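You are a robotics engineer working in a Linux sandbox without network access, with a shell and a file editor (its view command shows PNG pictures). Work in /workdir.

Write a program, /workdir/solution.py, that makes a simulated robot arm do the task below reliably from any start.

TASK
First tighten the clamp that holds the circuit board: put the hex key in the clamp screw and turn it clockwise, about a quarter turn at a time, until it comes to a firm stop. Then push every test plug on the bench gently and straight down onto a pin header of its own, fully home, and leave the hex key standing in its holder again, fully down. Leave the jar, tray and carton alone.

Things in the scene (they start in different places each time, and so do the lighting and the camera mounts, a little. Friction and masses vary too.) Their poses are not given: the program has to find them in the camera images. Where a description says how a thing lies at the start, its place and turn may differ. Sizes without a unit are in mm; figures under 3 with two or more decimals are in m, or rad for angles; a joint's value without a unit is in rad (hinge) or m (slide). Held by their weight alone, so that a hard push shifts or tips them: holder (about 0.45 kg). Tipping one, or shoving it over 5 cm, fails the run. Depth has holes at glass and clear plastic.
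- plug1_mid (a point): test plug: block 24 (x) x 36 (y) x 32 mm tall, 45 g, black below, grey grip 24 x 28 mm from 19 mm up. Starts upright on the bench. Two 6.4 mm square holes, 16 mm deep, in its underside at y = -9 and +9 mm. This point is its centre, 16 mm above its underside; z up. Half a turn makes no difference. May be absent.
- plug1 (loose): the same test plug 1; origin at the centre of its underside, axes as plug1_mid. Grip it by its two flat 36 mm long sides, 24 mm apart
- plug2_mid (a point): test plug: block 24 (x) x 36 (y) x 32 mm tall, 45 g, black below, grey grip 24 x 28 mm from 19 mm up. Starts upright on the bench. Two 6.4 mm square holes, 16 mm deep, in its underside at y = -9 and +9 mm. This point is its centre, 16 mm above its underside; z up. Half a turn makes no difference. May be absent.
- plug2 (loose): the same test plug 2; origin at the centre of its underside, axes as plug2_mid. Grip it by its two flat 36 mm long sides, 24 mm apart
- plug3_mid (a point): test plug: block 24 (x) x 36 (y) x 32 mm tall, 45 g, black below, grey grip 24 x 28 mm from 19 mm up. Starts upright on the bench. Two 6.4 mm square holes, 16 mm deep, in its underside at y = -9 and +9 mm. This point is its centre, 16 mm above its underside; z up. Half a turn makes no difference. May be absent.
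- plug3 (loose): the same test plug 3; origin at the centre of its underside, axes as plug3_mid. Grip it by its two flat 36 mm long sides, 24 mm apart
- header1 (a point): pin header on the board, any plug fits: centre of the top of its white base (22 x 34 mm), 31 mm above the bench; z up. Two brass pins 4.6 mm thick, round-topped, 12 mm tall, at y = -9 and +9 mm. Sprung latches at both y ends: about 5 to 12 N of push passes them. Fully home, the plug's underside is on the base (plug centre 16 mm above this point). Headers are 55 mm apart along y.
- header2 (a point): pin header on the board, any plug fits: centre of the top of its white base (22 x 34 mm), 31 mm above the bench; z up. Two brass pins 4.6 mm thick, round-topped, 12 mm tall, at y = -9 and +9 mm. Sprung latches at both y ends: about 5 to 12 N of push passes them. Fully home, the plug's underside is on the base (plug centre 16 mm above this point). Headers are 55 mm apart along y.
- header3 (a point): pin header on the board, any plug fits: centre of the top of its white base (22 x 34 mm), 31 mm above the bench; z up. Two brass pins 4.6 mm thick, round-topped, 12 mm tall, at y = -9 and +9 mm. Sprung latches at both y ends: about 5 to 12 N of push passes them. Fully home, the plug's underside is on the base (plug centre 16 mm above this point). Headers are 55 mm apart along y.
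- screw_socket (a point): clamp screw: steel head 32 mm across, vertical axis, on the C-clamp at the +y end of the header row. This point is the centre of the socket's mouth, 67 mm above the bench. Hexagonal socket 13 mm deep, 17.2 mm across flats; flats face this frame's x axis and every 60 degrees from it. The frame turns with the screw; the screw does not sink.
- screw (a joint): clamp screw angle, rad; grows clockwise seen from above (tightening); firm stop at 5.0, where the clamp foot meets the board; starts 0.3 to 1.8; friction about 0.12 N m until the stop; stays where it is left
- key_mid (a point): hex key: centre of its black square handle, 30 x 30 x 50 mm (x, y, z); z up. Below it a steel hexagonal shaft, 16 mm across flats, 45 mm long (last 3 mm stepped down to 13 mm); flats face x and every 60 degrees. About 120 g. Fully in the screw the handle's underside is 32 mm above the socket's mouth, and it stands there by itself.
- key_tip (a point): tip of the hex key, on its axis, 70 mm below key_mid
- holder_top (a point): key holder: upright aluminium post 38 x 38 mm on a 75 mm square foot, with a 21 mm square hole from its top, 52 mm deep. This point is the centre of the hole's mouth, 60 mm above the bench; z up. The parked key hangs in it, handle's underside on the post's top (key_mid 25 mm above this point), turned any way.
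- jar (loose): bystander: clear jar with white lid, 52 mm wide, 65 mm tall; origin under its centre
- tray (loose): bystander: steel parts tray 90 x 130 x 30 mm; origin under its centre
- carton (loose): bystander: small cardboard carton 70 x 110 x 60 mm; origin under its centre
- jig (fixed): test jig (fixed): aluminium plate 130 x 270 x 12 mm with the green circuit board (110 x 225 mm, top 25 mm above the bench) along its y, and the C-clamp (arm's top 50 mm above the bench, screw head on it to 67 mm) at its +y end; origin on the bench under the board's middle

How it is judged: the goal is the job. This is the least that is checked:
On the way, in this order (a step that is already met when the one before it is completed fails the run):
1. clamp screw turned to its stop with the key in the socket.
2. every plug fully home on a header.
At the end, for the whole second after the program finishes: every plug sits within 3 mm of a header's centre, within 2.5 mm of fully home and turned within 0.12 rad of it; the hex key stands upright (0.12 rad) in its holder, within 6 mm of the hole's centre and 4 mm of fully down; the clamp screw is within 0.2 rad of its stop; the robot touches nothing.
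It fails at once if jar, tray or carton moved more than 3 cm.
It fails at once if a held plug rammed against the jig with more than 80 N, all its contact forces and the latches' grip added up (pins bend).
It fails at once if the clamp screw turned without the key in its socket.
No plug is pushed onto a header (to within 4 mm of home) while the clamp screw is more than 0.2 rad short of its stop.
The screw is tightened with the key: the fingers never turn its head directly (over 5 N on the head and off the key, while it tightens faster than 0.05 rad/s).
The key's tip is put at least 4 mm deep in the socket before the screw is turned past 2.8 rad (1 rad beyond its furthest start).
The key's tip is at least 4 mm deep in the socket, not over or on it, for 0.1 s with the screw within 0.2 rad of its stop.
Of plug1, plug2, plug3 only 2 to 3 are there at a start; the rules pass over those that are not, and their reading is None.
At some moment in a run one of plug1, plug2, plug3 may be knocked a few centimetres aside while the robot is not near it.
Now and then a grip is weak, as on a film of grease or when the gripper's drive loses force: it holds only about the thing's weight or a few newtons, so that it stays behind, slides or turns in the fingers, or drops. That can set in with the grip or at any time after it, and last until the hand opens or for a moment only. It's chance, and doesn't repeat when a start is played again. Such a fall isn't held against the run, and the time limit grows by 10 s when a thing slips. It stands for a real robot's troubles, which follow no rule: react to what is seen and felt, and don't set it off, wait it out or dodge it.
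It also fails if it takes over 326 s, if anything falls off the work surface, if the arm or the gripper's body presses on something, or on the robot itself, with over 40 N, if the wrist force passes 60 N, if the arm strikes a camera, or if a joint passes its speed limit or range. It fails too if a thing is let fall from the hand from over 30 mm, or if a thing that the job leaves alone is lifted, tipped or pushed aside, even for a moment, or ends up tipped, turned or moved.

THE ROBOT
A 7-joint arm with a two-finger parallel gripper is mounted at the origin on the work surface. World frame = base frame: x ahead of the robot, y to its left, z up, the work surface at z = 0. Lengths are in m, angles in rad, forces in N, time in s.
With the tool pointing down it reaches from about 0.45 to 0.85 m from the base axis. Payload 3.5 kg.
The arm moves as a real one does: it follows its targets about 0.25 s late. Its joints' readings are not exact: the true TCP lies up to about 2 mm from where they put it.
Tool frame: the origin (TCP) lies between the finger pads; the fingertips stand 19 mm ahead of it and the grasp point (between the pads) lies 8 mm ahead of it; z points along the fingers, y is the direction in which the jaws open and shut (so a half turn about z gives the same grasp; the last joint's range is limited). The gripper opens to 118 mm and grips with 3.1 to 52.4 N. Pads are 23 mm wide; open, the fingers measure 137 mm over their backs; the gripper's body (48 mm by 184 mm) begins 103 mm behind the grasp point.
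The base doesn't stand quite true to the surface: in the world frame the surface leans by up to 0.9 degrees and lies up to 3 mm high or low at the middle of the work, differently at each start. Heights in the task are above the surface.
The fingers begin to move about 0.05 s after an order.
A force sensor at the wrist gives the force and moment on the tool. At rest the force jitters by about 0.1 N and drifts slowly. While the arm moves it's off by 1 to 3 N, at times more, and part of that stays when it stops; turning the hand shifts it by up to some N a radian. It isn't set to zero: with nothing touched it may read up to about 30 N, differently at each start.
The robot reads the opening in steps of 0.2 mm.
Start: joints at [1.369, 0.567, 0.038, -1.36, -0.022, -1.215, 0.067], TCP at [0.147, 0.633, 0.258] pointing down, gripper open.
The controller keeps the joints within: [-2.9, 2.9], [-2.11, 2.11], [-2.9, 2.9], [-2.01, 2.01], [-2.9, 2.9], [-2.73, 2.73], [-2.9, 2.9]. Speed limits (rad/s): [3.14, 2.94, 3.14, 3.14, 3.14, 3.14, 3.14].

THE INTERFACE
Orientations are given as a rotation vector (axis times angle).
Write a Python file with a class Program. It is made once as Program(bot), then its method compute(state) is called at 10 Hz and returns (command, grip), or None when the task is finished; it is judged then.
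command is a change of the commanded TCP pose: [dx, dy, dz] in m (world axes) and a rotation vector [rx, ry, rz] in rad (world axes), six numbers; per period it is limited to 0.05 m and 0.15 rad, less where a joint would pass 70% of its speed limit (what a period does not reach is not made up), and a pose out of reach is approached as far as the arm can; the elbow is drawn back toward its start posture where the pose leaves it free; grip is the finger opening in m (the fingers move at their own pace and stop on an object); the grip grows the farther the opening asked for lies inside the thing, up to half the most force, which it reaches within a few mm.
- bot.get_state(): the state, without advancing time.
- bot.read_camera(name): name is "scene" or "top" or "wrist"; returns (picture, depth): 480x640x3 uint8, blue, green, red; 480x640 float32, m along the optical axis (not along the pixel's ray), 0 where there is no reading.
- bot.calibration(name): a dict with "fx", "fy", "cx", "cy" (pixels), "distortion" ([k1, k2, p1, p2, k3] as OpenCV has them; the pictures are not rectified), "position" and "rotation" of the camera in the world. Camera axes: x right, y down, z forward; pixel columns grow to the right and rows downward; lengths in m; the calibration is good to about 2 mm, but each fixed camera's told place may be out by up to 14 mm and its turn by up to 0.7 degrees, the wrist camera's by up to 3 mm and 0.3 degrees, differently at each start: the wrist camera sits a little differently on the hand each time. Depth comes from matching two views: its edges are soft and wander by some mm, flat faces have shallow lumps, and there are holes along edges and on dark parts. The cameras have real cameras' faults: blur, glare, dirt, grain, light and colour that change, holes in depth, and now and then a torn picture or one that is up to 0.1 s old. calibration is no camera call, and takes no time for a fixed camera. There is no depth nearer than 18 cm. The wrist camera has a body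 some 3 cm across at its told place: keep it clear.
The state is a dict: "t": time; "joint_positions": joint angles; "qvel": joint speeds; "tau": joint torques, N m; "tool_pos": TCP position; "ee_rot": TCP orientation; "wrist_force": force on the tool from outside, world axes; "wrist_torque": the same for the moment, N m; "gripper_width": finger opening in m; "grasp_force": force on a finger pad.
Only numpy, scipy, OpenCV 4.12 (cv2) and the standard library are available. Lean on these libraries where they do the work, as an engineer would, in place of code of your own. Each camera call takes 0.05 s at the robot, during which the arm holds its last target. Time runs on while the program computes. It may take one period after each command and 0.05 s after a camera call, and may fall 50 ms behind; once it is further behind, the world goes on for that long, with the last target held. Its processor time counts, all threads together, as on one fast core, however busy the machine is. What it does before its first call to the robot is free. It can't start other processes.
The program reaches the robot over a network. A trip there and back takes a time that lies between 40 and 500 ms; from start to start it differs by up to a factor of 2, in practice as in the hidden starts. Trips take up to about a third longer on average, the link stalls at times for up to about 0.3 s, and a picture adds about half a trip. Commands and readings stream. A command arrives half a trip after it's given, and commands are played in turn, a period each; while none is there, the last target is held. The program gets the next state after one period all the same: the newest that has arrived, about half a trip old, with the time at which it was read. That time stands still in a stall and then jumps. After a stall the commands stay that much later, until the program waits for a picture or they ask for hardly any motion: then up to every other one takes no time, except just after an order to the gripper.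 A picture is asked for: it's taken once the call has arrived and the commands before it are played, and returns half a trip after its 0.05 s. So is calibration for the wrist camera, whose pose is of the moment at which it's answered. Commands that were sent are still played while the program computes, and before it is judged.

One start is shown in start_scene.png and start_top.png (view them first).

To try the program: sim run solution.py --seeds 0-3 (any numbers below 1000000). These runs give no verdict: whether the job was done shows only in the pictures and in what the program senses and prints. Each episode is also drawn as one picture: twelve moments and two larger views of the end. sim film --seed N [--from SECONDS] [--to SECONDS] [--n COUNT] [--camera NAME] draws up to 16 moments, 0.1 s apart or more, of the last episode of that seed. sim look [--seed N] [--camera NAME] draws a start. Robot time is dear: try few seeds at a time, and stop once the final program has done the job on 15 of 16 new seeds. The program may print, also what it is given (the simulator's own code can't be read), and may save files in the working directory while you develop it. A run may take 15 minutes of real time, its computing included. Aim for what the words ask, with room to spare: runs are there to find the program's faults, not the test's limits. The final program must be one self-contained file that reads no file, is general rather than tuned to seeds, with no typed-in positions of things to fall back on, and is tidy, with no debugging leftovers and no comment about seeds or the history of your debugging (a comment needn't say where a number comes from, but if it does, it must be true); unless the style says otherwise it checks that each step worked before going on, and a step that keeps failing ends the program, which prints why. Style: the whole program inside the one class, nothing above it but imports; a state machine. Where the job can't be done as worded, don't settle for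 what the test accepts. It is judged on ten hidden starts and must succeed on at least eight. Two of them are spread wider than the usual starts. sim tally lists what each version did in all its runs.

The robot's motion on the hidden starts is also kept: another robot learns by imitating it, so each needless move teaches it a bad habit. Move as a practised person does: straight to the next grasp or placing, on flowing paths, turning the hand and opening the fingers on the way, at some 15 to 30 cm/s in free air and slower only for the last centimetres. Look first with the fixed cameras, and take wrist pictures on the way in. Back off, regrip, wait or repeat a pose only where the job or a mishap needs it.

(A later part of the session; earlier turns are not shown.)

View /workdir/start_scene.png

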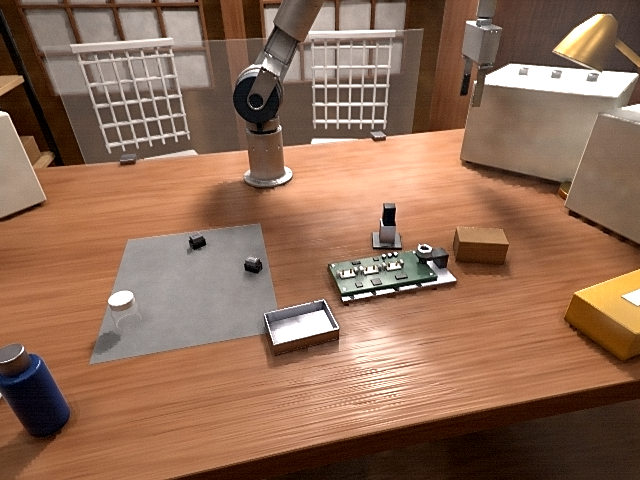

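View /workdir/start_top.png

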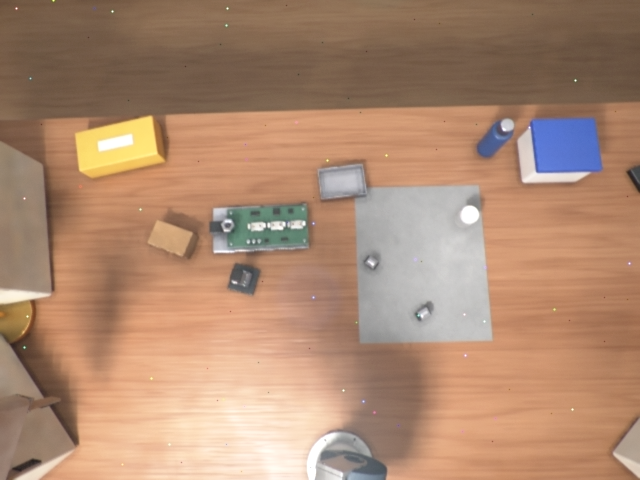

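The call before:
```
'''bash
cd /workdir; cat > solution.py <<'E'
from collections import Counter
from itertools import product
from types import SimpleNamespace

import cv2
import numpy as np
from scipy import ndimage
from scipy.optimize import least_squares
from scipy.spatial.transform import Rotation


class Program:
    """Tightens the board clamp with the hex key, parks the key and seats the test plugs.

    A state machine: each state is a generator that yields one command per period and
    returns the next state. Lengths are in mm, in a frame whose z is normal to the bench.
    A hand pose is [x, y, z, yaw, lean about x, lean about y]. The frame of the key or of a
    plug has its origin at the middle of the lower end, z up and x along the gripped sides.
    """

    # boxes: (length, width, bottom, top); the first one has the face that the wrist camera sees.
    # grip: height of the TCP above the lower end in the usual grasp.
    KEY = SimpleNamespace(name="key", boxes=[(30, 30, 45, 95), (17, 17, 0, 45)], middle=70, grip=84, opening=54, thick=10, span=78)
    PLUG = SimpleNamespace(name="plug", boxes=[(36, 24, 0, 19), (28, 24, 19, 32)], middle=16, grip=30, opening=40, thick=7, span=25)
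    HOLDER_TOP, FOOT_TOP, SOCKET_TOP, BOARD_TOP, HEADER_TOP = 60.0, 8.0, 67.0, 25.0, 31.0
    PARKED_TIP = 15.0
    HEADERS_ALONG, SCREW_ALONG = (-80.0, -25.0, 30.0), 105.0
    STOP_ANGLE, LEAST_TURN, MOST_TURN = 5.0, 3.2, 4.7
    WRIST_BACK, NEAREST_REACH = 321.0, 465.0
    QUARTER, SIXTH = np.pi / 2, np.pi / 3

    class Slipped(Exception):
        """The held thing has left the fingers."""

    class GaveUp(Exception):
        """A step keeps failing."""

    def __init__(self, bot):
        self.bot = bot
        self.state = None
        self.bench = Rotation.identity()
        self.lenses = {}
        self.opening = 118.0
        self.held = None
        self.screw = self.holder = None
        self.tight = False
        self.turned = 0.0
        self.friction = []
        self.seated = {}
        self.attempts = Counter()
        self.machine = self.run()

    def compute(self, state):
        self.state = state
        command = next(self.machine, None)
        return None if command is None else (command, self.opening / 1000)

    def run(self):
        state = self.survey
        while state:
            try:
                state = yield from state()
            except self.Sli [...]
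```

            self.opening = self.finger_room(grasp, view)
            if self.opening > grasp.width + 3 and self.is_feasible(grasp.pose, not grasp.usual):
                break
        else:
            raise self.GaveUp(f"the {thing.kind.name} lies where the hand cannot grip it")
        print('grasp', thing.kind.name, grasp.pose, grasp.usual, grasp.rights, self.opening, thing.tilt, thing.height)
        approach = np.r_[self.attitude(grasp.pose).apply([0, 0, 1]), 0, 0, 0]
        if grasp.usual:
            clear = thing.kind.boxes[0][3] - thing.kind.grip + 30 if thing.kind is self.KEY else 36
            yield from self.glide([grasp.pose - clear * approach, grasp.pose], [200, 110])
        else:
            yield from self.travel(grasp.pose - 60 * approach)
            yield from self.resync()
            yield from self.glide([grasp.pose], 50)
        yield from self.settle(4)
        sound = yield from self.close(grasp.thing, grasp.width)
        if sound:
            self.held.usual = grasp.usual
        return sound

    def close(self, thing, width):
        """Shuts the fingers and notes how the thing sits in them; opens them again if the grip is unsound."""
        wide, self.opening = self.opening, 8
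        idle = self.state["wrist_torque"][2]
        sound = False
        for _ in range(22):
            idle = self.state["wrist_torque"][2] if self.state["grasp_force"] < 0.5 else idle
            yield self.command(self.pose)
            gap = self.state["gripper_width"] * 1000
            sound = self.state["grasp_force"] > 15 and width - 9 < gap < width + 3
            if sound:
                break
        if not sound:
            print('unsound', gap, self.state["grasp_force"])
            self.opening = wide
            yield from self.hold(4)
            return False
        position, axes = self.tool()
        turn = axes.inv() * thing.attitude
        across = turn.inv().apply([0, 1, 0])
        face = np.eye(3)[np.argmax(np.abs(across))] * np.sign(across[np.argmax(np.abs(across))])
        squared = turn * Rotation.align_vectors([across], [face])[0]
        middle = axes.inv().apply(thing.origin + thing.attitude.apply([0, 0, thing.kind.middle]) - position) * [1, 0, 1]
        self.held = SimpleNamespace(kind=thing.kind, turn=squared, offset=middle - squared.apply([0, 0, thing.kind.middle]), width=gap, usual=True, slid=0.0)
        self.held.slant = np.arccos(np.clip(-squared.apply([0, 0, 1])[2], -1, 1))
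        self.idle_torque = np.poly1d([idle])
        return True

    def release(self):
        """Takes the load off and opens the fingers."""
        self.opening = self.held.width + self.held.kind.opening - self.held.kind.boxes[0][1]
        self.held = None
        eased = self.pose.copy()
        eased[2] = max(eased[2], self.tool()[0][2])
        yield self.command(eased)
        yield from self.hold(2)

    def lower_end(self, pose=None):
        """Where the held thing's origin is now, or would be at a hand pose."""
        position, axes = self.tool() if pose is None else (pose[:3], self.attitude(pose))
        return position + axes.apply(self.held.offset)

    def hand_at(self, origin, attitude):
        axes = attitude * self.held.turn.inv()
        return self.pose_from(origin - axes.apply(self.held.offset), axes)

    def hand_for(self, xy, z, yaw):
        """The hand pose that holds the thing upright with its lower end at a place."""
        return self.hand_at(np.r_[xy, z], Rotation.from_euler("z", yaw))

    def best_yaw(self, xy, z):
        """The yaw, nearest to the present one, at which a slanting hand can hold the thing upright."""
        for yaw in sorted(self.heading(xy) + np.arange(-1.8, 1.81, 0.3), key=lambda yaw: abs(yaw - self.pose[3])):
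            if all(self.is_feasible(self.hand_for(xy - back * self.unit(yaw), z + rise, yaw)) for back, rise in ((0, 0), (20, 70))):
                return yaw
        raise self.GaveUp("the hand cannot reach the holder with the key held aslant")

    def is_feasible(self, pose, crowded=True):
        """Whether the arm reaches a pose, and the hand's body, camera and wrist stay clear of the terrain."""
        axes = self.attitude(pose)
        wrist = pose[:3] - axes.apply([0, 0, self.WRIST_BACK])
        if abs(pose[3] - self.heading(wrist)) > 2.5:
            return False
        if not crowded:
            return True
        hand = [(x, y, z) for x in (-26, 26) for y in (-95, 0, 95) for z in (-95, -150)]
        hand += [(90, -10, -155), (0, 0, -55)] + [(x, y, z) for x, y in 60 * self.unit(np.arange(4) * self.QUARTER).T for z in (-220, -320)]
        points = pose[:3] + axes.apply(hand)
        reach = np.hypot(*wrist[:2])
        return self.NEAREST_REACH - 5 < reach < 850 and np.all(points[:, 2] - self.holder.floor > self.terrain_height(points[:, :2], 25) + 8)

    # ------------------------------------------------------------------ motion

    def tool(self):
        back = self.bench.inv()
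        return back.apply(self.state["tool_pos"] * 1000), back * Rotation.from_rotvec(self.state["ee_rot"])

    def hand_yaw(self):
        return self.nearest(self.heading(self.tool()[1].apply([1, 0, 0])), 2 * np.pi, self.pose[3])

    @staticmethod
    def attitude(pose):
        return Rotation.from_rotvec([pose[4], pose[5], 0]) * Rotation.from_euler("xz", [np.pi, pose[3]])

    def pose_from(self, position, axes):
        lean = Rotation.align_vectors([axes.apply([0, 0, 1])], [[0, 0, -1]])[0]
        yaw = self.heading((lean.inv() * axes).apply([1, 0, 0]))
        return np.r_[position, self.nearest(yaw, 2 * np.pi, self.heading(position)), lean.as_rotvec()[:2]]

    def over(self, xy, z, yaw):
        """A pose pointing down; close to the base the hand leans so that the wrist stays in reach."""
        lean = max(0, self.NEAREST_REACH - np.hypot(*xy)) / self.WRIST_BACK
        return np.r_[xy, z, yaw, lean * self.unit(self.heading(xy) + self.QUARTER)]

    def command(self, pose):
        """The step to a new target pose. Raises Slipped once the fingers have closed on nothing."""
        if self.held and self.state["gripper_width"] * 1000 < self.held.width - 9:
            raise self.Slipped
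        self.pose = np.array(pose, float)
        position, axes = self.bench.apply(self.pose[:3]), self.bench * self.attitude(self.pose)
        step = np.r_[(position - self.sent[0]) / 1000, (axes * self.sent[1].inv()).as_rotvec()]
        self.sent = position, axes
        return step

    def hold(self, periods):
        for _ in range(periods):
            yield self.command(self.pose)

    def glide(self, poses, speeds=270):
        """One flowing move through the poses, on arcs about the base, with its corners rounded."""
        path = np.array([self.pose, *poses])
        moves = np.diff(path, axis=0)
        times = np.max([np.linalg.norm(moves[:, :3], axis=1) / speeds, np.abs(moves[:, 3]) / 1.2, np.linalg.norm(moves[:, 4:], axis=1) / 0.6], axis=0)
        clock = np.r_[0, np.cumsum(times + 1e-6)]
        path[:, 0], path[:, 1] = np.hypot(path[:, 0], path[:, 1]), np.arctan2(path[:, 1], path[:, 0])
        ticks = np.arange(-0.1, clock[-1] + 0.3, 0.1)
        samples = np.column_stack([np.convolve(np.interp(ticks, clock, axis), np.ones(3) / 3, "valid") for axis in path.T])
        for sample in samples:
            yield self.command(np.r_[sample[0] * self.unit(sample[1]), sample[2:]])

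    def travel(self, goal, below=19.0):
        """Draws straight out of whatever is near, then goes to the goal over the things between.

        below: how far the fingertips or the held thing reach under the TCP.
        """
        start = self.pose.copy()
        length = np.linalg.norm(goal[:2] - start[:2])
        shares = np.linspace(0, 1, 21)
        radii, azimuths = (np.interp(shares, (0, 1), (measure(start[:2]), measure(goal[:2]))) for measure in (np.linalg.norm, self.heading))
        route = np.outer(1 - shares, start) + np.outer(shares, goal)
        route[:, :2] = (radii * self.unit(azimuths)).T
        floor = self.holder.floor if self.holder else 0
        needed = floor + self.terrain_height(route[:, :2], 35, obstacles=True) + below + 14
        path, speeds = [], []
        lift = needed[0] + 6 - start[2]
        if lift > 6 and length > 2:
            way = np.array([0, 0, 1.0]) if self.held else self.attitude(start).apply([0, 0, -1])
            path, speeds = [start + np.r_[way * lift / way[2], 0, 0, 0]], [100 if self.held and self.held.kind is self.KEY else 170]
        heights = np.r_[path[0][2] if path else start[2], needed[1:-1], goal[2]]
        if length > 45:
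            outline = np.r_[np.c_[shares, heights], [[1, -1e4], [0, -1e4]]].astype(np.float32)
            bends = [i for i in sorted(cv2.convexHull(outline, returnPoints=False).ravel()) if 0 < i < 20]
            path += [np.r_[route[i, :2], heights[i], route[i, 3:]] for i in bends]
        path.append(goal)
        yield from self.glide(path, speeds + [270] * (len(path) - len(speeds)))

    def carry(self, xy, height, yaw):
        """Travels until the held thing is upright with its lower end at a height above the bench."""
        floor = (self.screw or self.holder).floor
        yield from self.travel(self.hand_for(xy, floor + height, yaw), np.linalg.norm(self.held.offset))

    def lag(self):
        position, axes = self.tool()
        return position - self.pose[:3], (axes * self.attitude(self.pose).inv()).magnitude()

    def settle(self, within=3.0):
        """Waits until the arm has caught up with its target. Returns whether it has."""
        for _ in range(18):
            behind, angle = self.lag()
            if np.linalg.norm(behind) < within and angle < within / 100:
                return True
            yield self.command(self.pose)
        return False

    def resync(self):
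        """Settles in free air, making up any part of a move that the controller has cut short."""
        if not (yield from self.settle(4)):
            goal = self.pose.copy()
            self.pose = self.pose_from(*self.tool())
            self.sent = self.state["tool_pos"] * 1000, Rotation.from_rotvec(self.state["ee_rot"])
            print('resync', goal - self.pose)
            yield from self.glide([goal], 100)
            yield from self.settle(4)

    def line_up(self, within):
        """Waits for the sideways error that joint friction leaves after a change of direction to die away."""
        for _ in range(20):
            behind, angle = self.lag()
            if np.linalg.norm(behind[:2]) < within and abs(behind[2]) < 3 and angle < 0.02:
                return
            yield self.command(self.pose)

    def press(self, goal, limit, lead=2.0):
        """Lowers the held thing's lower end to a height, or until it meets a force. Returns that force.

        The target never runs more than `lead` ahead of the arm, which bounds the force
        whatever the delay; while the arm is held up the lead grows slowly.
        """
        goal += self.pose[2] - self.lower_end(self.pose)[2]
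        rest, heights, extra = self.state["wrist_force"][2] if self.lag()[0][2] > 0 or True else 0, [], 0.0
        force = 0.0
        for _ in range(200):
            heights.append(self.tool()[0][2])
            force = self.state["wrist_force"][2] - rest
            stalled = len(heights) > 5 and heights[-4] - heights[-1] < 0.3
            if force > limit or heights[-1] < goal + 0.7 or extra > 3:
                break
            extra = extra + 0.15 if stalled else max(0, extra - 0.3)
            pose = self.pose.copy()
            pose[2] = min(pose[2], max(goal - extra, pose[2] - 0.7, heights[-1] - lead - extra))
            yield self.command(pose)
        return force

    # ------------------------------------------------------------------ geometry

    @staticmethod
    def unit(angle):
        return np.array([np.cos(angle), np.sin(angle)])

    @staticmethod
    def heading(vector):
        return np.arctan2(vector[1], vector[0])

    @staticmethod
    def nearest(angle, period, wanted):
        return angle + period * np.round((wanted - angle) / period)

    def rotated(self, points, angle):
        return np.asarray(points) @ np.array([self.unit(angle), self.unit(angle + self.QUARTER)])

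    @staticmethod
    def box(length, width):
        return np.array([[1, 1], [-1, 1], [-1, -1], [1, -1]]) * [length / 2, width / 2]

    def hexagon(self, across_flats):
        return self.unit((np.arange(6) + 0.5) * self.SIXTH).T * across_flats / np.sqrt(3)

    def corners(self, kind):
        return np.array([(x, y, z) for length, width, *ends in kind.boxes for x, y in self.box(length, width) for z in ends])

    @staticmethod
    def surface_distance(boxes, points):
        """Signed distance of points from a stack of boxes."""
        distances = []
        for length, width, bottom, top in boxes:
            beyond = np.abs(points - [0, 0, (bottom + top) / 2]) - [length / 2, width / 2, (top - bottom) / 2]
            distances.append(np.linalg.norm(np.maximum(beyond, 0), axis=1) + np.minimum(beyond.max(axis=1), 0))
        return np.min(distances, axis=0)

    # ------------------------------------------------------------------ what is known of the bench

    def on_jig(self, along):
        return self.jig.xy + along * self.unit(self.jig.yaw)

    def anchor_at_holder(self, view, key):
        """Levels the frame on the first close view and ties the top camera's findings to it."""
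        shift = key.origin[:2] - self.key
        self.top_shift = shift
        self.jig.xy = self.jig.xy + shift
        self.plugs = [xy + shift for xy in self.plugs]
        foot = self.find_shape(view, self.FOOT_TOP, self.box(75, 75), key.origin[:2], 5, np.radians(np.arange(0, 90, 3)), cell=0.8, tolerance=3)
        print('foot', foot.score, foot.xy - key.origin[:2], shift)
        self.holder = foot
        return key

    def anchor_at_screw(self, screw):
        """Ties the jig to the screw, and works out how far the screw surely turns before its stop."""
        shift = screw.xy - self.on_jig(self.SCREW_ALONG)
        self.jig.xy = self.jig.xy + shift
        self.top_shift = self.top_shift + shift
        self.plugs = [xy + shift for xy in self.plugs]
        if self.screw is None:
            least = self.LEAST_TURN - 0.1
            self.free_turn = least + (screw.yaw - self.stop_yaw() - least) % self.SIXTH
        self.screw = screw

    def stop_yaw(self):
        return self.jig.yaw - self.QUARTER - self.STOP_ANGLE

    def is_parked(self, key):
        return key.tilt < 0.1 and np.linalg.norm(key.origin[:2] - self.holder.xy) < 10 and abs(key.height - self.PARKED_TIP) < 3

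    def header_under(self, plug):
        """The index of the header on whose pins a plug sits, if any."""
        square = abs(np.sin(self.heading(plug.attitude.apply([1, 0, 0])) - self.jig.yaw)) < 0.2
        for index, along in enumerate(self.HEADERS_ALONG):
            if plug.tilt < 0.15 and square and np.linalg.norm(plug.origin[:2] - self.on_jig(along)) < 4.5:
                return index
        return None

    def fixture_height(self, xy):
        """An upper bound on the height of the jig and the holder at places on the bench."""
        along, across = self.rotated(xy - self.jig.xy, -self.jig.yaw).T
        height = np.zeros(len(xy))
        for start, end, half, top in ((-120, 167, 71, 15), (-119, 119, 61, 30), (-110, 60, 14, 46), (84, 167, 22, 70)):
            height[(along > start) & (along < end) & (np.abs(across) < half)] = top
        height[np.linalg.norm(xy - (self.holder.xy if self.holder else self.key), axis=1) < (30 if self.holder else 70)] = self.HOLDER_TOP + 4
        return height

    def map_terrain(self, top):
        """Keeps the heights of all that stays put, as the top camera sees them."""
        points = top.points[np.isfinite(top.height) & (top.height > 12) & (top.height < 220)]
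        heights = points @ np.r_[-top.plane[:2], 1] - top.plane[2]
        keep = np.linalg.norm(points[:, :2] - self.key, axis=1) > 45
        for xy in self.plugs:
            keep &= np.linalg.norm(points[:, :2] - xy, axis=1) > 32
        self.terrain = cKDTree(points[keep, :2]), heights[keep]
        self.plug_count = min(len(self.plugs), 3)

    def terrain_height(self, places, margin, obstacles=False):
        """The height of the tallest thing within a margin of each place."""
        tree, heights = self.terrain
        tallest = np.array([heights[near].max(initial=0) for near in tree.query_ball_point(places - self.top_shift, margin)])
        things = [(xy, 22, 32) for xy in self.plugs] + [(xy, 12, self.HEADER_TOP + 32) for xy in self.seated.values()]
        things.append((self.holder.xy if self.holder else self.key, 27, self.HOLDER_TOP))
        if not self.held or self.held.kind is not self.KEY:
            things.append((self.key, 21, 150 if self.screw and np.linalg.norm(self.key - self.screw.xy) < 30 else 110))
        elif obstacles:
            things.append((self.key, 5, 40))
        for xy, radius, top in things:
            near = np.linalg.norm(places - xy, axis=1) < radius + margin
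            tallest[near] = np.maximum(tallest[near], top)
        return tallest

    # ------------------------------------------------------------------ cameras

    def lens(self, name):
        """A camera's rectification and pose; the wrist camera's pose is kept in the tool frame."""
        if name not in self.lenses:
            told = self.bot.calibration(name)
            self.state = self.bot.get_state()
            matrix = np.array([[told["fx"], 0, told["cx"]], [0, told["fy"], told["cy"]], [0, 0, 1]])
            maps = cv2.initUndistortRectifyMap(matrix, np.asarray(told["distortion"]), None, matrix, (640, 480), cv2.CV_32FC1)
            rays = np.dstack([*np.meshgrid(np.arange(640), np.arange(480)), np.ones((480, 640))]) @ np.linalg.inv(matrix).T
            position, attitude = np.asarray(told["position"]) * 1000, Rotation.from_rotvec(told["rotation"])
            if name == "wrist":
                back = Rotation.from_rotvec(self.state["ee_rot"]).inv()
                position, attitude = back.apply(position - self.state["tool_pos"] * 1000), back * attitude
            self.lenses[name] = SimpleNamespace(matrix=matrix, maps=maps, rays=rays.astype(np.float32), position=position, attitude=attitude)
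        return self.lenses[name]

    def picture(self, name):
        self.lens(name)
        image, depth = self.bot.read_camera(name)
        self.state = self.bot.get_state()
        return self.develop(name, image, depth)

    def develop(self, name, image, depth):
        """Rectifies a picture and marks the pixels whose depth is not smeared by an edge."""
        lens = self.lens(name)
        view = SimpleNamespace(lens=lens, hand=self.tool())
        view.image = cv2.remap(image, *lens.maps, cv2.INTER_CUBIC).astype(np.float32)
        depth = cv2.remap(depth, *lens.maps, cv2.INTER_NEAREST) * 1000
        view.depth = np.where(depth > 0, depth, np.nan)
        step = cv2.dilate(depth, None) - cv2.erode(np.where(depth > 0, depth, np.float32(1e4)), None)
        view.solid = (depth > 0) & (step < 6)
        self.place(view, *(view.hand if name == "wrist" else (np.zeros(3), self.bench.inv())))
        return view

    @staticmethod
    def place(view, origin, axes):
        """Gives a view its points in the bench frame, the bench's plane in it and heights above that."""
        view.position = origin + axes.apply(view.lens.position)
        view.axes = (axes * view.lens.attitude).as_matrix()
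        view.points = view.lens.rays * view.depth[..., None] @ view.axes.T.astype(np.float32) + view.position.astype(np.float32)
        sample = view.points[::6, ::6].reshape(-1, 3).astype(float)
        sample = sample[(np.abs(sample[:, 2]) < 45) & (sample[:, 0] > 0) & (sample[:, 0] < 900) & (np.abs(sample[:, 1]) < 800)]
        terms = np.c_[sample[:, :2], np.ones(len(sample))]
        view.plane = np.array([0, 0, np.percentile(sample[:, 2], 25) if len(sample) else 0])
        for band in (10, 6, 4, 2.5):
            flat = np.abs(terms @ view.plane - sample[:, 2]) < band
            view.plane = np.linalg.lstsq(terms[flat], sample[flat, 2], rcond=None)[0]
        view.height = view.points @ np.r_[-view.plane[:2], 1].astype(np.float32) - np.float32(view.plane[2])

    def level(self, view):
        """Turns the frame so that its z is normal to the bench as a wrist view shows it."""
        self.bench = self.bench * Rotation.from_rotvec([view.plane[1], -view.plane[0], 0])
        self.pose[:3] = self.bench.inv().apply(self.sent[0])
        view.hand = self.tool()
        self.place(view, *view.hand)

    def look(self, steady=False):
        """A wrist picture with the arm at rest; if steady, it is retaken while the hand still drifts."""
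        yield from self.resync()
        for _ in range(3):
            if steady:
                yield from self.hold(1)
            view = self.picture("wrist")
            if self.holder is None:
                self.level(view)
            if not steady:
                break
            yield from self.hold(1)
            print('drift', self.tool()[0] - view.hand[0])
            if np.linalg.norm(self.tool()[0] - view.hand[0]) < 0.7:
                break
        return view

    @staticmethod
    def project(view, points):
        pixels = (points - view.position) @ view.axes @ view.lens.matrix.T
        return pixels[..., :2] / pixels[..., 2:]

    def calibrate_mount(self):
        """Corrects the wrist camera's pose on the hand by the outline of the open fingers."""
        view = self.picture("wrist")
        lens = view.lens
        half = self.state["gripper_width"] * 500
        edges = []
        for side, pad, far in ((1, half, -11.0), (-1, half + 0.5, -10.4)):
            edges += [[(x, side * pad, 17.8), (x - 9, side * pad, 17.8)] for x in (9, 0)]
            edges += [[(far, side * pad, z), (far, side * pad, z - 12)] for z in (13, 1, -11, -23)]
            edges += [[(10.4, side * (half + 4), 19), (10.4, side * (half + 8), 19)]]
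            edges += [[(10.4, side * (half + 8.8 + 0.02 * t), 19 - t) for t in (s, s + 12)] for s in (3, 15, 27, 39)]
        edges = np.array(edges)

        def outline(error):
            axes = (Rotation.from_rotvec(error[3:] / 1000) * lens.attitude).as_matrix()
            return self.project(SimpleNamespace(lens=lens, position=lens.position + error[:3], axes=axes), edges)

        steps = np.arange(-4, 4.1, 0.5)
        fit = self.fit_edges(view, outline, list(product(steps, steps, steps[::2], [0], [0], [0])), [2, 2, 2, 3, 3, 3])
        print('mount', fit.x, fit.share)
        if fit.share > 0.7:
            lens.position = lens.position + fit.x[:3]
            lens.attitude = Rotation.from_rotvec(fit.x[3:] / 1000) * lens.attitude
        return fit.share > 0.7

    # ------------------------------------------------------------------ fitting to colour edges

    @staticmethod
    def edge_profiles(view, lines, reach):
        """Edge strength across each line, averaged along it, in quarter pixels out to the reach."""
        offsets = np.arange(-reach - 2, reach + 2.1, 0.25)
        along = lines[:, 1] - lines[:, 0]
        normals = np.c_[-along[:, 1], along[:, 0]] / np.linalg.norm(along, axis=1)[:, None]
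        spots = lines[:, :1] + along[:, None] * np.linspace(0, 1, 12)[:, None]
        grid = (spots[:, :, None] + normals[:, None, None] * offsets[:, None]).reshape(-1, len(offsets), 2)
        strips = cv2.remap(view.image, grid.astype(np.float32), None, cv2.INTER_LINEAR, borderMode=cv2.BORDER_REPLICATE)
        profiles = strips.reshape(len(lines), 12, len(offsets), 3).mean(axis=1)
        slopes = np.linalg.norm(ndimage.gaussian_filter1d(profiles, 3, axis=1, order=1), axis=2)
        return normals, offsets[8:-8], slopes[:, 8:-8]

    def fit_edges(self, view, outline, starts, spread):
        """Fits the parameters of outline(x), a set of lines in the picture, to the picture's edges.

        The best of the starts is refined; spread is how far each parameter is expected from their mean.
        """
        starts, spread = np.array(starts, float), np.array(spread, float)
        centre = starts.mean(axis=0)
        lines = outline(centre)
        normals, offsets, slopes = self.edge_profiles(view, lines, 16)
        rates = np.array([((outline(centre + step) - lines).mean(axis=1) * normals).sum(axis=1) for step in np.diag(spread / 10)])
        shifts = np.searchsorted(offsets, (starts - centre) / spread * 10 @ rates).clip(0, len(offsets) - 1)
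        best = starts[np.sqrt(slopes)[np.arange(len(lines)), shifts].sum(axis=1).argmax()]
        for reach in (2.5, 1.5):
            lines = outline(best)
            normals, offsets, slopes = self.edge_profiles(view, lines, reach)
            found = lines.mean(axis=1) + normals * offsets[slopes.argmax(axis=1), None]
            peaks = slopes.max(axis=1) + 1e-6
            weights = np.sqrt(np.minimum(peaks / np.median(peaks), 1.5)) / 0.4

            def misses(x):
                return ((outline(x).mean(axis=1) - found) * normals).sum(axis=1)

            best = least_squares(lambda x: np.r_[misses(x) * weights, (x - centre) / spread], best, loss="soft_l1", x_scale=spread, max_nfev=8).x
        strength = np.sqrt(self.edge_profiles(view, outline(best), 0.25)[2].max(axis=1)).mean()
        return SimpleNamespace(x=best, share=np.mean(np.abs(misses(best)) < 0.7), strength=strength)

    @staticmethod
    def sides(ring, z, spans=((0.15, 0.5), (0.5, 0.85))):
        """Pieces of the sides of a level polygon, as 3D lines."""
        ring = np.c_[ring, np.full(len(ring), z)]
        return np.array([[a + (b - a) * share for share in span] for a, b in zip(ring, np.roll(ring, -1, axis=0)) for span in spans])

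    def refine_shape(self, view, shape, edges):
        """Sharpens the place and yaw of a fixed part by those of its edges that nothing hides."""
        def placed(x):
            return np.dstack([self.rotated(edges[..., :2], x[2]) + x[:2], edges[..., 2] + shape.floor])

        start = np.r_[shape.xy, shape.yaw]
        pixels = np.round(self.project(view, placed(start))).astype(int)
        inside = np.all((pixels > 5) & (pixels < [634, 474]), axis=(1, 2))
        tallest = cv2.dilate(np.nan_to_num(view.height), np.ones((7, 7)))
        blind = cv2.blur(np.isnan(view.height).astype(np.float32), (11, 11))
        column, row = np.moveaxis(pixels.clip(0, [639, 479]), -1, 0)
        edges = edges[inside & np.all((tallest[row, column] < edges[..., 2] + 18) & (blind[row, column] < 0.85), axis=1)]
        if len(edges) < 6:
            return shape
        steps = np.arange(-1, 1.1, 0.25)
        fit = self.fit_edges(view, lambda x: self.project(view, placed(x)), start + list(product(steps, steps, (-0.03, 0, 0.03))), [0.7, 0.7, 0.04])
        print('refine', len(edges), fit.x - start, fit.share)
        if fit.share > 0.6:
            shape.xy, shape.yaw = fit.x[:2], fit.x[2]
        return shape

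    # ------------------------------------------------------------------ finding fixed parts

    def height_map(self, view, level, centre, reach, cell):
        """The heights seen along the rays through a grid that lies at a level above the bench."""
        reach = np.broadcast_to(reach, 2)
        xs, ys = (centre[i] + cell * np.arange(-int(reach[i] / cell), int(reach[i] / cell) + 1) for i in (0, 1))
        x, y = np.meshgrid(xs, ys)
        pixels = self.project(view, np.dstack([x, y, level + view.plane[0] * x + view.plane[1] * y + view.plane[2]]))
        return xs, ys, cv2.remap(view.height, pixels.astype(np.float32), None, cv2.INTER_NEAREST, borderValue=np.nan)

    def find_shape(self, view, level, outline, guess, reach, yaws, cell=0.6, tolerance=3.5, hollow=None):
        """Matches the outline of a level top face to the depth picture."""
        rim = max(3.0, 3 * cell)
        half = int((np.linalg.norm(outline, axis=1).max() + rim) / cell) + 1
        xs, ys, height = self.height_map(view, level, guess, np.add(reach, half * cell), cell)
        evidence = np.select([height < level - tolerance, height < level + tolerance], [-1, 1], -0.3).astype(np.float32)
        best = SimpleNamespace(score=-np.inf)
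        for yaw in yaws:
            face = np.zeros((2 * half + 1,) * 2, np.uint8)
            rings = [np.round((self.rotated(ring, yaw) / cell + half) * 16).astype(np.int32) for ring in (outline, hollow) if ring is not None]
            cv2.fillPoly(face, rings, 1, shift=4)
            around = (cv2.distanceTransform(1 - face, cv2.DIST_L2, 3) <= rim / cell) & (face == 0)
            template = (face / face.sum() - around / around.sum()).astype(np.float32) / 2
            _, score, _, (i, j) = cv2.minMaxLoc(cv2.matchTemplate(evidence, template, cv2.TM_CCORR))
            if score > best.score:
                best = SimpleNamespace(score=score, xy=np.array([xs[i + half], ys[j + half]]), yaw=yaw)
        best.floor = view.plane @ np.r_[best.xy, 1]
        return best

    def find_jig(self, top):
        """The board's middle, with the yaw pointing at the clamp."""
        board, level = self.box(225, 110), self.BOARD_TOP + 2
        jig = self.find_shape(top, level, board, (580, 0), (250, 450), np.radians(np.arange(0, 180, 6)), cell=6, tolerance=9)
        jig = self.find_shape(top, level, board, jig.xy, 12, jig.yaw + np.radians(np.arange(-5, 6)), cell=2, tolerance=9)
        ends = [np.nan_to_num(self.height_map(top, 55, jig.xy + side * self.SCREW_ALONG * self.unit(jig.yaw), 8, 2)[2]).mean() for side in (1, -1)]
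        jig.yaw = self.nearest(jig.yaw + np.pi * np.argmax(ends), 2 * np.pi, self.QUARTER)
        return jig

    def find_screw(self, view, guess):
        head, socket = self.hexagon(32), self.hexagon(17.2)
        screw = self.find_shape(view, self.SOCKET_TOP, head, guess, 32, np.radians(np.arange(0, 60, 3)), hollow=socket)
        print('screw', screw.score, screw.xy - guess)
        if screw.score < 0.55:
            return None
        return self.refine_shape(view, screw, np.r_[self.sides(head, self.SOCKET_TOP), self.sides(socket, self.SOCKET_TOP, [(0.2, 0.8)])])

    def short_of_stop(self, view):
        """How far the part of the screw's head that shows beside the key is from its angle at the stop."""
        angles = np.radians(np.arange(-30, 30, 2))
        head = self.find_shape(view, self.SOCKET_TOP, self.hexagon(32), self.screw.xy, 0.7, self.stop_yaw() + angles)
        print('short of stop', head.score, head.yaw - self.stop_yaw())
        return head.yaw - self.stop_yaw()

    def find_header(self, view, guess, index):
        """Finds a header, and by it the jig's exact direction."""
        base = self.box(34, 22)
        header = self.find_shape(view, self.HEADER_TOP, base, guess, 18, self.jig.yaw + np.radians(np.arange(-4, 5, 2)), tolerance=2.2)
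        print('header', header.score, header.xy - guess)
        if header.score < 0.45:
            return None
        long_sides = self.sides(base, self.HEADER_TOP, ((0.05, 0.35), (0.35, 0.65), (0.65, 0.95))).reshape(4, 3, 2, 3)[::2]
        ends = self.sides(base, self.HEADER_TOP, ((0.04, 0.15), (0.85, 0.96))).reshape(4, 2, 2, 3)[1::2]
        header = self.refine_shape(view, header, np.r_[long_sides.reshape(-1, 2, 3), ends.reshape(-1, 2, 3)])
        header.index = index
        self.jig.yaw = self.nearest(self.heading(self.screw.xy - header.xy), 2 * np.pi, self.jig.yaw)
        self.jig.xy = header.xy - self.HEADERS_ALONG[index] * self.unit(self.jig.yaw)
        return header

    # ------------------------------------------------------------------ finding loose things

    def find_plugs(self, top):
        """Rough places of the plug-sized things on the bench, from the top camera."""
        cell = 2.5
        xs, ys, height = self.height_map(top, 32, (520, 0), (340, 620), cell)
        places = np.dstack(np.meshgrid(xs, ys)) + self.top_shift
        local = np.abs(self.rotated(places - self.on_jig(22), -self.jig.yaw))
        raised = (height > 17) & ((local[..., 0] > 140) | (local[..., 1] > 62))
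        raised |= np.isnan(height) & ndimage.binary_fill_holes(raised)
        labels, _ = ndimage.label(ndimage.binary_opening(raised, cv2.getStructuringElement(cv2.MORPH_ELLIPSE, (5, 5))))
        plugs = []
        for index, window in enumerate(ndimage.find_objects(labels), 1):
            blob = labels[window] == index
            xy = places[window][blob].mean(axis=0)
            if 300 < blob.sum() * cell ** 2 < 2200 and 26 < np.percentile(np.nan_to_num(height[window][blob]), 85) < 44 and np.hypot(*xy) < 850:
                plugs.append(xy)
        return plugs

    def find_loose(self, view, kind, guess, reach):
        """The pose of the key or of the plug nearest to a guess, however it stands or lies."""
        cell, half = 1.5, reach + kind.span
        points, heights = view.points[view.solid].astype(float), view.height[view.solid]
        keep = (heights > 11) & (np.abs(points[:, :2] - guess).max(axis=1) < half) & (points[:, 2] < view.hand[0][2] - 24)
        points, heights = points[keep], heights[keep]
        keep = heights > self.fixture_height(points[:, :2])
        points, heights = points[keep], heights[keep]
        cells = tuple(((points[:, :2] - guess + half) / cell).astype(int).T)
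        covered = np.zeros((int(2 * half / cell) + 1,) * 2, bool)
        covered[cells] = True
        covered = ndimage.binary_fill_holes(ndimage.binary_closing(covered, np.ones((3, 3))))
        thickness = ndimage.distance_transform_edt(covered) * cell
        blobs = ndimage.label(covered, np.ones((3, 3)))[0]
        cores, count = ndimage.label(thickness > kind.thick)
        seeds = []
        for index in range(1, count + 1):
            core = cores == index
            xy = (np.argwhere(core).mean(axis=0) + 0.5) * cell + guess - half
            taken = reach > 20 and any(np.linalg.norm(xy - other) < 12 for other in self.seated.values())
            if thickness[core].max() < 22 and np.linalg.norm(xy - guess) < reach and not taken:
                seeds.append((np.linalg.norm(xy - guess), xy, blobs[core][0]))
        for _, xy, blob in sorted(seeds, key=lambda seed: seed[0])[:3]:
            own = points[(blobs[cells] == blob) & (np.linalg.norm(points[:, :2] - xy, axis=1) < kind.span)]
            thing = self.fit_loose(kind, own[::len(own) // 500 + 1], xy)
            thing.height = thing.origin[2] - view.plane @ np.r_[thing.origin[:2], 1]
            lowest = thing.height + thing.attitude.apply(self.corners(kind))[:, 2].min()
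            print('loose', kind.name, len(own), thing.share, thing.cost, thing.tilt, thing.height, thing.origin[:2] - guess)
            if thing.share > 0.8 and lowest > -5:
                return thing
        return None

    def fit_loose(self, kind, points, xy):
        """Fits a thing to its points: upright if that fits well, else starting from each way it can rest."""
        top = np.percentile(points[:, 2], 85)
        face = points[points[:, 2] > top - 4, :2]
        yaw = np.radians(cv2.minAreaRect(face.astype(np.float32))[2])
        corners = self.corners(kind)

        def fit(attitude, middle, tilts):
            origin = np.r_[middle - attitude.apply([0, 0, kind.middle])[:2], top - attitude.apply(corners)[:, 2].max()]
            return self.fit_solid(kind, points, origin, attitude, tilts)

        yaws = [Rotation.from_euler("z", yaw + quarter * self.QUARTER) for quarter in range(4)]
        best = min((fit(turn, face.mean(axis=0), False) for turn in yaws[:2]), key=lambda thing: thing.cost)
        if best.share > 0.95:
            return best
        rests = [Rotation.from_euler("xy", angles) for angles in ((0, 0), (self.QUARTER, 0), (0, self.QUARTER), (np.pi, 0))]
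        other = min((fit(turn * rest, xy, True) for turn, rest in product(yaws, rests)), key=lambda thing: thing.cost)
        return other if other.cost < 0.7 * best.cost and other.tilt > 0.06 else best

    def fit_solid(self, kind, points, origin, attitude, tilts):
        """Moves a stack of boxes from a starting pose onto the points."""
        pivot = origin + attitude.apply([0, 0, kind.middle])

        def posed(x):
            turn = Rotation.from_rotvec(np.r_[x[4:] if tilts else (0, 0), x[3]] / 20) * attitude
            return pivot + x[:3] - turn.apply([0, 0, kind.middle]), turn

        def misses(x):
            origin, turn = posed(x)
            return self.surface_distance(kind.boxes, (points - origin) @ turn.as_matrix())

        fit = least_squares(misses, np.zeros(6 if tilts else 4), loss="soft_l1", f_scale=0.7, max_nfev=15, ftol=1e-3)
        origin, turn = posed(fit.x)
        up = turn.apply([0, 0, 1])
        return SimpleNamespace(kind=kind, origin=origin, attitude=turn, middle=origin + up * kind.middle, tilt=np.arccos(np.clip(up[2], -1, 1)),
                               cost=fit.cost / len(points), share=np.mean(np.abs(fit.fun) < 1.5))

    # ------------------------------------------------------------------ measuring the held thing

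    def held_frame(self, view):
        position, axes = view.hand
        return position + axes.apply(self.held.offset), axes * self.held.turn

    def measure_held(self, view):
        """Corrects the held thing's pose in the hand by its face toward the camera. Returns whether it was seen."""
        held = self.held
        length, width, bottom, _ = held.kind.boxes[0]
        origin, attitude = self.held_frame(view)
        window = np.s_[180:340, 290:400]
        points = view.points[window][np.isfinite(view.depth[window]) & (view.height[window] > 47)]
        local = attitude.inv().apply(points - origin) - [length / 2, 0, bottom]
        local = local[(np.abs(local[:, 1]) < width / 2 - 3) & (local[:, 0] > -5.5) & (local[:, 0] < 14) & (local[:, 2] > -26) & (local[:, 2] < 30)]
        if len(local) < 60:
            print('held not seen', len(local))
            return False
        low = np.percentile(local[:, 2], 6)
        face = local[(local[:, 2] > low + 2) & (local[:, 2] < low + 14)]
        terms = np.c_[np.ones(len(face)), face[:, 1], face[:, 2] - low - 8]
        forward, skew, slope = least_squares(lambda c: terms @ c - face[:, 0], np.zeros(3), loss="soft_l1", f_scale=0.3).x
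        pitch = np.arctan(slope) if abs(slope) > 0.07 else 0.0
        edge = np.array([[(length / 2, y, bottom), (length / 2, y + 6, bottom)] for y in (-9, -3, 3)])

        def moved(slide):
            turn = Rotation.from_euler("y", pitch)
            return np.array([length / 2 + forward - np.tan(pitch) * (low + 8 + slide), 0, bottom - slide]) - turn.apply([length / 2, 0, bottom]), turn

        def outline(x):
            shift, turn = moved(x[0])
            return self.project(view, origin + attitude.apply(shift + turn.apply(edge.reshape(-1, 3)))).reshape(-1, 2, 2)

        slide = self.fit_edges(view, outline, np.arange(-3, 3.1, 0.5)[:, None] - low, [3]).x[0]
        print('held', len(face), np.array([forward, skew, slope, -low, slide]))
        shift, turn = moved(slide if abs(slide) > 2.5 or pitch else 0.0)
        held.offset, held.turn = held.offset + held.turn.apply(shift), held.turn * turn
        held.slid -= shift[2]
        held.slant = np.arccos(np.clip(-held.turn.apply([0, 0, 1])[2], -1, 1))
        return True

    def measure_shaft(self, view):
        """Tells from the outline of the shaft's end where its flats face, and trims the tip's place in the hand.

        Returns the flats' angle in the key's frame and whether the picture left no doubt.
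        """
        origin, attitude = self.held_frame(view)
        fits = []
        for flats in (0, self.SIXTH / 2):
            edges = self.sides(self.rotated(self.hexagon(16), flats), 3, ((0.05, 0.35), (0.35, 0.65), (0.65, 0.95)))
            edges = edges[edges[..., 0].min(axis=1) > 4.8]

            def outline(x):
                return self.project(view, origin + attitude.apply(edges.reshape(-1, 3) + [x[0], x[1], 0])).reshape(-1, 2, 2)

            steps = np.arange(-0.8, 0.81, 0.2)
            fits.append(self.fit_edges(view, outline, list(product(steps, steps)), [0.4, 0.3]))
        print('shaft', [(fit.x, fit.share, round(fit.strength, 2)) for fit in fits])
        better = int(fits[1].strength > fits[0].strength)
        sure = fits[better].strength > 1.15 * fits[1 - better].strength
        if sure and fits[better].share > 0.7:
            self.held.offset = self.held.offset + self.held.turn.apply([*fits[better].x, 0])
        return better * self.SIXTH / 2, sure

    def measure_askew(self, view):
        """With the hand aslant, fits the key and the holder's post as seen from the side."""
        points = view.points[view.solid].astype(float)
        origin, attitude = self.held_frame(view)
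        local = attitude.inv().apply(points - origin)
        own = points[(self.surface_distance(self.KEY.boxes, local) < 7) & (np.abs(local[:, 1]) < 14)]
        if len(own) > 100:
            key = self.fit_solid(self.KEY, own[::len(own) // 600 + 1], origin, attitude, True)
            print('askew key', len(own), key.share, key.origin - origin, key.tilt)
            if key.share > 0.7:
                position, axes = view.hand
                self.held.offset, self.held.turn = axes.inv().apply(key.origin - position), axes.inv() * key.attitude
        post = SimpleNamespace(boxes=[(38, 38, 0, self.HOLDER_TOP)], middle=self.HOLDER_TOP)
        origin, attitude = np.r_[self.holder.xy, self.holder.floor], Rotation.from_euler("z", self.holder.yaw)
        local = attitude.inv().apply(points - origin)
        own = points[(self.surface_distance(post.boxes, local) < 7) & (local[:, 2] > 25) & (np.abs(local[:, :2]).max(axis=1) > 13)]
        if len(own) > 100:
            fit = self.fit_solid(post, own[::len(own) // 600 + 1], origin, attitude, False)
            print('askew post', len(own), fit.share, fit.origin - origin)
            if fit.share > 0.7:
                self.holder.xy, self.holder.floor = fit.origin[:2], fit.origin[2]
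E
sed -i 's/^from scipy.spatial.transform import Rotation/from scipy.spatial import cKDTree\nfrom scipy.spatial.transform import Rotation/; s/ if self.lag()\[0\]\[2\] > 0 or True else 0//' solution.py
cat > mkdev.py <<'E'
import sys
tag=sys.argv[1]; extra=open(sys.argv[2]).read() if len(sys.argv)>2 else ''
s=open('solution.py').read().replace('class Program:','class Base:')
s+='''
import pickle,os,traceback,sys
np.set_printoptions(precision=2,suppress=True,linewidth=250,legacy='1.25')
class Logged(Base):
    def __init__(s,bot):
        s.name='';i=0
        while True:
            try: s.f=open(f'/workdir/d/TAG_{i}.pkl','xb');break
            except FileExistsError: i+=1
        print('LOG',s.f.name); s.top=''
        super().__init__(bot)
    def put(s,*x): pickle.dump(x,s.f); s.f.flush()
    def develop(s,name,image,depth):
        v=super().develop(name,image,depth)
        s.put('V',dict(name=name,image=image,depth=depth,state=s.state,bench=s.bench,pos=v.lens.position,att=v.lens.attitude,where=s.where(),
            me={k:x for k,x in vars(s).items() if k not in ('f','bot','machine','lenses','terrain') and not callable(x)}))
        return v
    def where(s):
        f=sys._getframe(2);o=[]
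        while f:
            n=f.f_code.co_name
            if hasattr(Base,n) and n not in ('compute','run','picture','develop'): o.append(n)
            f=f.f_back
        return '/'.join(o[::-1])
    def command(s,pose):
        s.name=s.where(); t=s.name.split('/')[0]
        if t!=s.top: s.top=t; print(f"== {s.state['t']:.1f} {t}")
        return super().command(pose)
    def compute(s,st):
        try: r=super().compute(st)
        except Exception:
            print(traceback.format_exc()); r=None
        if hasattr(s,'pose'): s.put('L',(s.state,s.pose.copy(),s.tool()[0],s.opening,s.name))
        return r
'''.replace('TAG',tag)
s+=extra or '\nclass Program(Logged): pass\n'
open('dev.py','w').write(s)
E
python3 - <<'E'
s=open('off.py').read()
s=s.replace("def load(tag): return pickle.load(open(f'd/{tag}.pkl','rb'))","""def load(tag):
    f=open(f'd/{tag}.pkl','rb');o={'L':[],'V':[]}
    while True:
        try: x=pickle.load(f)
        except Exception: break
        if len(x)==3: return x
        o[x[0]].append(x[1])
    return o['L'],o['V'],None""")
s=s.replace("P.bench=v['bench']","P.bench=v['bench']\n    if getattr(P,'held',None): P.held=SimpleNamespace(**vars(P.held));P.held.kind=P.KEY if P.held.kind.name=='key' else P.PLUG\n    pass")
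open('off.py','w').write(s)
E
python3 mkdev.py b; time sim run dev.py --seeds 1-3
```

```text
seed 1: ran (84.17 s, 0.72 s of it while the program computed)
  peaks (forces smoothed over 0.04 s; joint_speed as a share of its limit): {'wrist_N': 40.29, 'joint_speed': 0.34}
  printed:
    LOG /workdir/d/b_1.pkl
    mount [ 0.36  1.36  0.56 -2.33  0.81  0.47] 0.8181818181818182
    == 0.8 fetch_key
    loose key 3144 0.9733333333333334 0.16520179271203977 0.0 14.993680298937027 [  5.02 -20.39]
    foot 0.4544427990913391 [-1.6  0.8] [  5.02 -20.39]
    grasp key [477.52 352.11 107.6    1.51  -0.     0.  ] True True 54 0.0 14.993680298937027
    == 5.3 seat_key
    drift [-0.57 -0.11 -0.24]
    held 267 [ 1.22 -0.01  0.05  0.19 -3.77]
    screw 0.762102484703064 [ 6. -3.]
    refine 18 [-0.11 -0.22  0.01] 0.8888888888888888
    shaft [(array([0.03, 0.16]), 0.8, 1.26), (array([ 0.17, -0.01]), 1.0, 1.63)]
    drift [-0.    0.    0.02]
    held 413 [-0.12 -0.   -0.02 -1.3  -0.39]
    screw 0.7722154855728149 [-0.6 -0.6]
    refine 18 [ 0.01 -0.18  0.01] 0.9444444444444444
    shaft [(array([-0.08,  0.14]), 0.8, 1.46), (array([0.21, 0.17]), 1.0, 1.89)]
    drift [0.05 0.03 0.1 ]
    held 408 [-0.22 -0.01 -0.01 -1.71 -0.31]
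    screw 0.748263418674469 [0. 0.]
    refine 18 [ 0.06 -0.01 -0.03] 0.9444444444444444
    shaft [(array([-0.02,  0.05]), 0.8, 1.48), (array([ 0.21, -0.04]), 1.0, 1.89)]
    == 27.8 turn_screw
    stroke 0.0 1.6843332770809192 3.997437508255312 False 0.2 [-0.05 -0.05 -0.05 -0.    0.07  0.08  0.07  0.08  0.09  0.11  0.12  0.11  0.11]
    == 30.4 regrip_key
    == 33.1 turn_screw
    stroke 1.5543332770809193 1.680897631088269 3.997437508255312 False 0.09209299700180029 [0.03 0.05 0.08 0.18 0.15 0.14 0.13 0.13 0.13 0.13 0.14 0.12 0.12]
    == 35.7 regrip_key
    == 38.4 turn_screw
    stroke 3.1052309081691885 1.6662000089031928 3.997437508255312 False 0.11980130772225679 [ 0.03  0.04  0.06  0.15  0.16  0.13  0.12  0.11  0.11  0.11  0.12  0.11  0.11  0.12  0.11  0.19  0.19  0.2   0.09  0.12 -0.01  0.06 -0.03 -0.02 -0.02 -0.02]
    == 43.6 regrip_key
    unsound 33.54 24.837911034464923
    == 48.5 fetch_key
    loose key 4096 0.9890350877192983 0.1541738493813341 0.0 53.81320700430052 [ 0.32 -0.63]
    grasp key [593.76 147.9  146.69   0.61  -0.     0.  ] True True 37.04815753654603 0.0 53.81320700430052
    == 52.9 turn_screw
    stroke 4.641430917072381 0.4772176866082621 3.997437508255312 True 0.11464912795232955 [0.   0.01 0.01 0.01 0.01 0.01 0.01 0.07 0.13 0.12 0.18 0.21 0.25]
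    short of stop 0.28544676303863525 0.0
    == 56.4 park_key
    held 348 [ 0.02  0.    0.02 -2.73 -4.69]
    holder 0.682174026966095 [-1.2  1.2]
    parked 9.228941076520748 5.169945085397131
    == 63.5 fetch_key
    loose key 3289 0.9787234042553191 0.15437540661800597 0.0 14.903959658743917 [-0.81 -1.06]
    == 66.0 fetch_plug
    loose plug 2515 0.9595238095238096 0.18636160111432473 0.0 -0.13829897009217085 [-1.84  4.08]
    grasp plug [ 618.77 -124.79   37.53   -0.38    0.      0.  ] True True 40 0.0 -0.13829897009217085
    == 71.3 seat_plug
    drift [0.38 0.1  0.56]
    held 335 [-0.19 -0.03 -0.01 -1.95  0.22]
    header 0.7600153088569641 [0. 0.]
    refine 10 [-0.11  0.18 -0.01] 0.7
    == 75.6 push_plug
    plug 21.322778623101247 -1.166011522058227
    == 80.0 fetch_plug
    loose plug 2659 0.972972972972973 0.17812269138998868 0.0 -0.14462296745507253 [-2.84  5.6 ]
    Stopped: the plug lies where the hand cannot grip it
seed 2: ran (54.76 s, 0.53 s of it while the program computed)
  peaks (forces smoothed over 0.04 s; joint_speed as a share of its limit): {'wrist_N': 45.15, 'joint_speed': 0.33}
  printed:
    LOG /workdir/d/b_0.pkl
    mount [ 1.32 -0.67 -0.51  1.17  1.08 -1.01] 1.0
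    == 0.9 fetch_key
    loose key 3088 0.9796380090497737 0.1526062463387878 0.0 15.227488652149438 [-13.62  -2.45]
    foot 0.47010359168052673 [0.  1.6] [-13.62  -2.45]
    grasp key [456.38 320.05  96.41   2.63  -0.     0.  ] True True 54 0.0 15.227488652149438
    == 6.6 seat_key
    drift [-1.12 -0.38 -1.18]
    drift [0.   0.05 0.12]
    held 398 [ 1.18 -0.01 -0.01 -3.55 -6.76]
    screw 0.7712187170982361 [ 3.  -6.6]
    refine 18 [ 0.22 -0.31  0.03] 0.7222222222222222
    shaft [(array([1.46, 0.15]), 0.8, 2.24), (array([ 0.55, -0.2 ]), 0.3333333333333333, 1.65)]
    drift [ 0.02 -0.32  0.1 ]
    held 209 [-3.64  0.05  0.1  -1.59  1.61]
    screw 0.7491238117218018 [ 0.  -0.6]
    refine 18 [ 0.04 -0.23  0.03] 0.6111111111111112
    shaft [(array([-0.47, -0.99]), 0.6, 2.81), (array([ 0.05, -0.05]), 0.5, 2.49)]
    drift [-0.04 -0.06  0.11]
    held 191 [-0.24  0.03  0.04  1.86  0.22]
    screw 0.7482694983482361 [-0.6  0.6]
    refine 18 [ 0.38 -0.02 -0.01] 0.7777777777777778
    shaft [(array([-1.04, -1.01]), 0.8, 2.66), (array([ 0.03, -0.45]), 0.5, 1.91)]
    drift [-0.07 -0.01  0.08]
    held 188 [ 1.21  0.02  0.05  0.91 -1.16]
    screw 0.7580826282501221 [-0.6  0.6]
    refine 18 [ 0.48 -0.54 -0.01] 0.7222222222222222
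    shaft [(array([-1.23, -0.  ]), 0.8, 2.56), (array([0.01, 0.06]), 0.3333333333333333, 2.03)]
    drift [-0.09 -0.06  0.04]
    held 145 [0.9  0.02 0.08 3.72 3.87]
    screw 0.752913236618042 [0.  0.6]
    refine 18 [ 0.09 -0.58 -0.05] 0.6666666666666666
    shaft [(array([2.33, 0.03]), 0.8, 2.53), (array([2.49, 0.05]), 0.5, 1.89)]
    drift [-0.07 -0.02  0.07]
    held 116 [-2.29  0.02 -0.    1.52 -1.03]
    screw 0.715988278388977 [0. 0.]
    refine 18 [ 0.02 -0.08 -0.  ] 0.6111111111111112
    shaft [(array([ 2.16, -0.26]), 0.8, 2.77), (array([ 1.99, -0.3 ]), 0.3333333333333333, 1.78)]
    Stopped: could not put the key in the socket in 6 tries
seed 3: ran (77.58 s, 0.68 s of it while the program computed)
  peaks (forces smoothed over 0.04 s; joint_speed as a share of its limit): {'wrist_N': 50.44, 'joint_speed': 0.41}
  printed:
    LOG /workdir/d/b_2.pkl
    mount [-0.86 -0.45  1.23 -1.73  0.48  1.95] 1.0
    == 0.9 fetch_key
    loose key 2996 0.986 0.1629261948043822 0.0 14.738722776679422 [-4.88 10.23]
    foot 0.47419342398643494 [ 1.6 -0.8] [-4.88 10.23]
    grasp key [472.62 255.23  89.45  -0.3   -0.     0.  ] True True 54 0.0 14.738722776679422
    == 6.7 seat_key
    drift [ 0.1  -1.26 -0.01]
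    drift [-0.06  0.2  -0.07]
    held 223 [ 1.12 -0.02  0.01 -1.64 -6.08]
    screw 0.7832905054092407 [ 6.  -4.8]
    refine 18 [-0.08 -0.58 -0.02] 0.7777777777777778
    shaft [(array([1.11, 0.55]), 1.0, 1.75), (array([0.79, 0.43]), 0.5, 1.41)]
    drift [ 0.07 -0.   -0.02]
    held 306 [-2.02  0.01  0.07  0.74 -0.97]
    screw 0.7520331740379333 [0. 0.]
    refine 18 [ 0.21 -0.38  0.01] 0.8333333333333334
    shaft [(array([-0.93, -0.1 ]), 1.0, 2.16), (array([-1.12,  0.15]), 0.5, 1.76)]
    == 30.2 turn_screw
    stroke 0.0 1.6789717844001666 3.6193242681121345 False 0.2 [-0.02 -0.02  0.01  0.06  0.15  0.15  0.17  0.17  0.17  0.17  0.17  0.14  0.14]
    == 32.8 regrip_key
    == 35.5 turn_screw
    stroke 1.5489717844001665 1.6761439275387402 3.6193242681121345 False 0.167767810725391 [-0.   -0.   -0.    0.01  0.13  0.13  0.13  0.13  0.14  0.14  0.13  0.12  0.12]
    == 38.1 regrip_key
    unsound 33.345 24.829697445966303
    == 43.0 fetch_key
    loose key 3762 0.9936305732484076 0.13939464326008388 0.0 53.58834274992553 [ 1.11 -1.57]
    grasp key [630.87 135.76 128.28   2.52  -0.     0.  ] True True 54 0.0 53.58834274992553
    == 47.3 turn_screw
    stroke 3.0951157119389068 1.0541026661846693 3.6193242681121345 True 0.14330405511149075 [0.01 0.01 0.04 0.05 0.15 0.13 0.14 0.14 0.13 0.13 0.13 0.13 0.13 0.14 0.14 0.12 0.24 0.27 0.27]
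    short of stop 0.2935100495815277 -0.06981317007977328
    == 52.0 park_key
    held 299 [ 0.32  0.    0.04  0.08 -2.45]
    holder 0.6702243685722351 [-1.2 -1.8]
    parked 6.405491475906067 0.11373007072414865
    == 60.8 fetch_plug
    loose plug 2318 0.9741379310344828 0.16609068009183992 0.0 -0.08634520648160837 [-1.65  0.55]
    grasp plug [ 534.08 -108.43   19.91    2.02    0.      0.  ] True True 40 0.0 -0.08634520648160837
    == 65.9 seat_plug
    drift [ 0.29  1.69 -0.25]
    drift [ 0.03 -0.34 -0.04]
    held 307 [-0.52 -0.02  0.02 -1.31 -0.3 ]
    header 0.7573568224906921 [ 0.  -0.6]
    refine 10 [ 0.09 -0.01 -0.01] 1.0
    == 69.5 push_plug
    plug 20.53726925159437 -0.07117632799814544
    == 74.2 fetch_plug
    loose plug 2376 0.9684873949579832 0.18661277903364007 0.0 0.014024200245701834 [-2.49  5.59]
    Stopped: the plug lies where the hand cannot grip it
seed 1 drawn, picture: /workdir/pics/film_18_1.png
seed 2 drawn, picture: /workdir/pics/film_18_2.png
seed 3 drawn, picture: /workdir/pics/film_18_3.png
3 run

real	1m47.865s
user	0m0.030s
sys	0m0.012s
```

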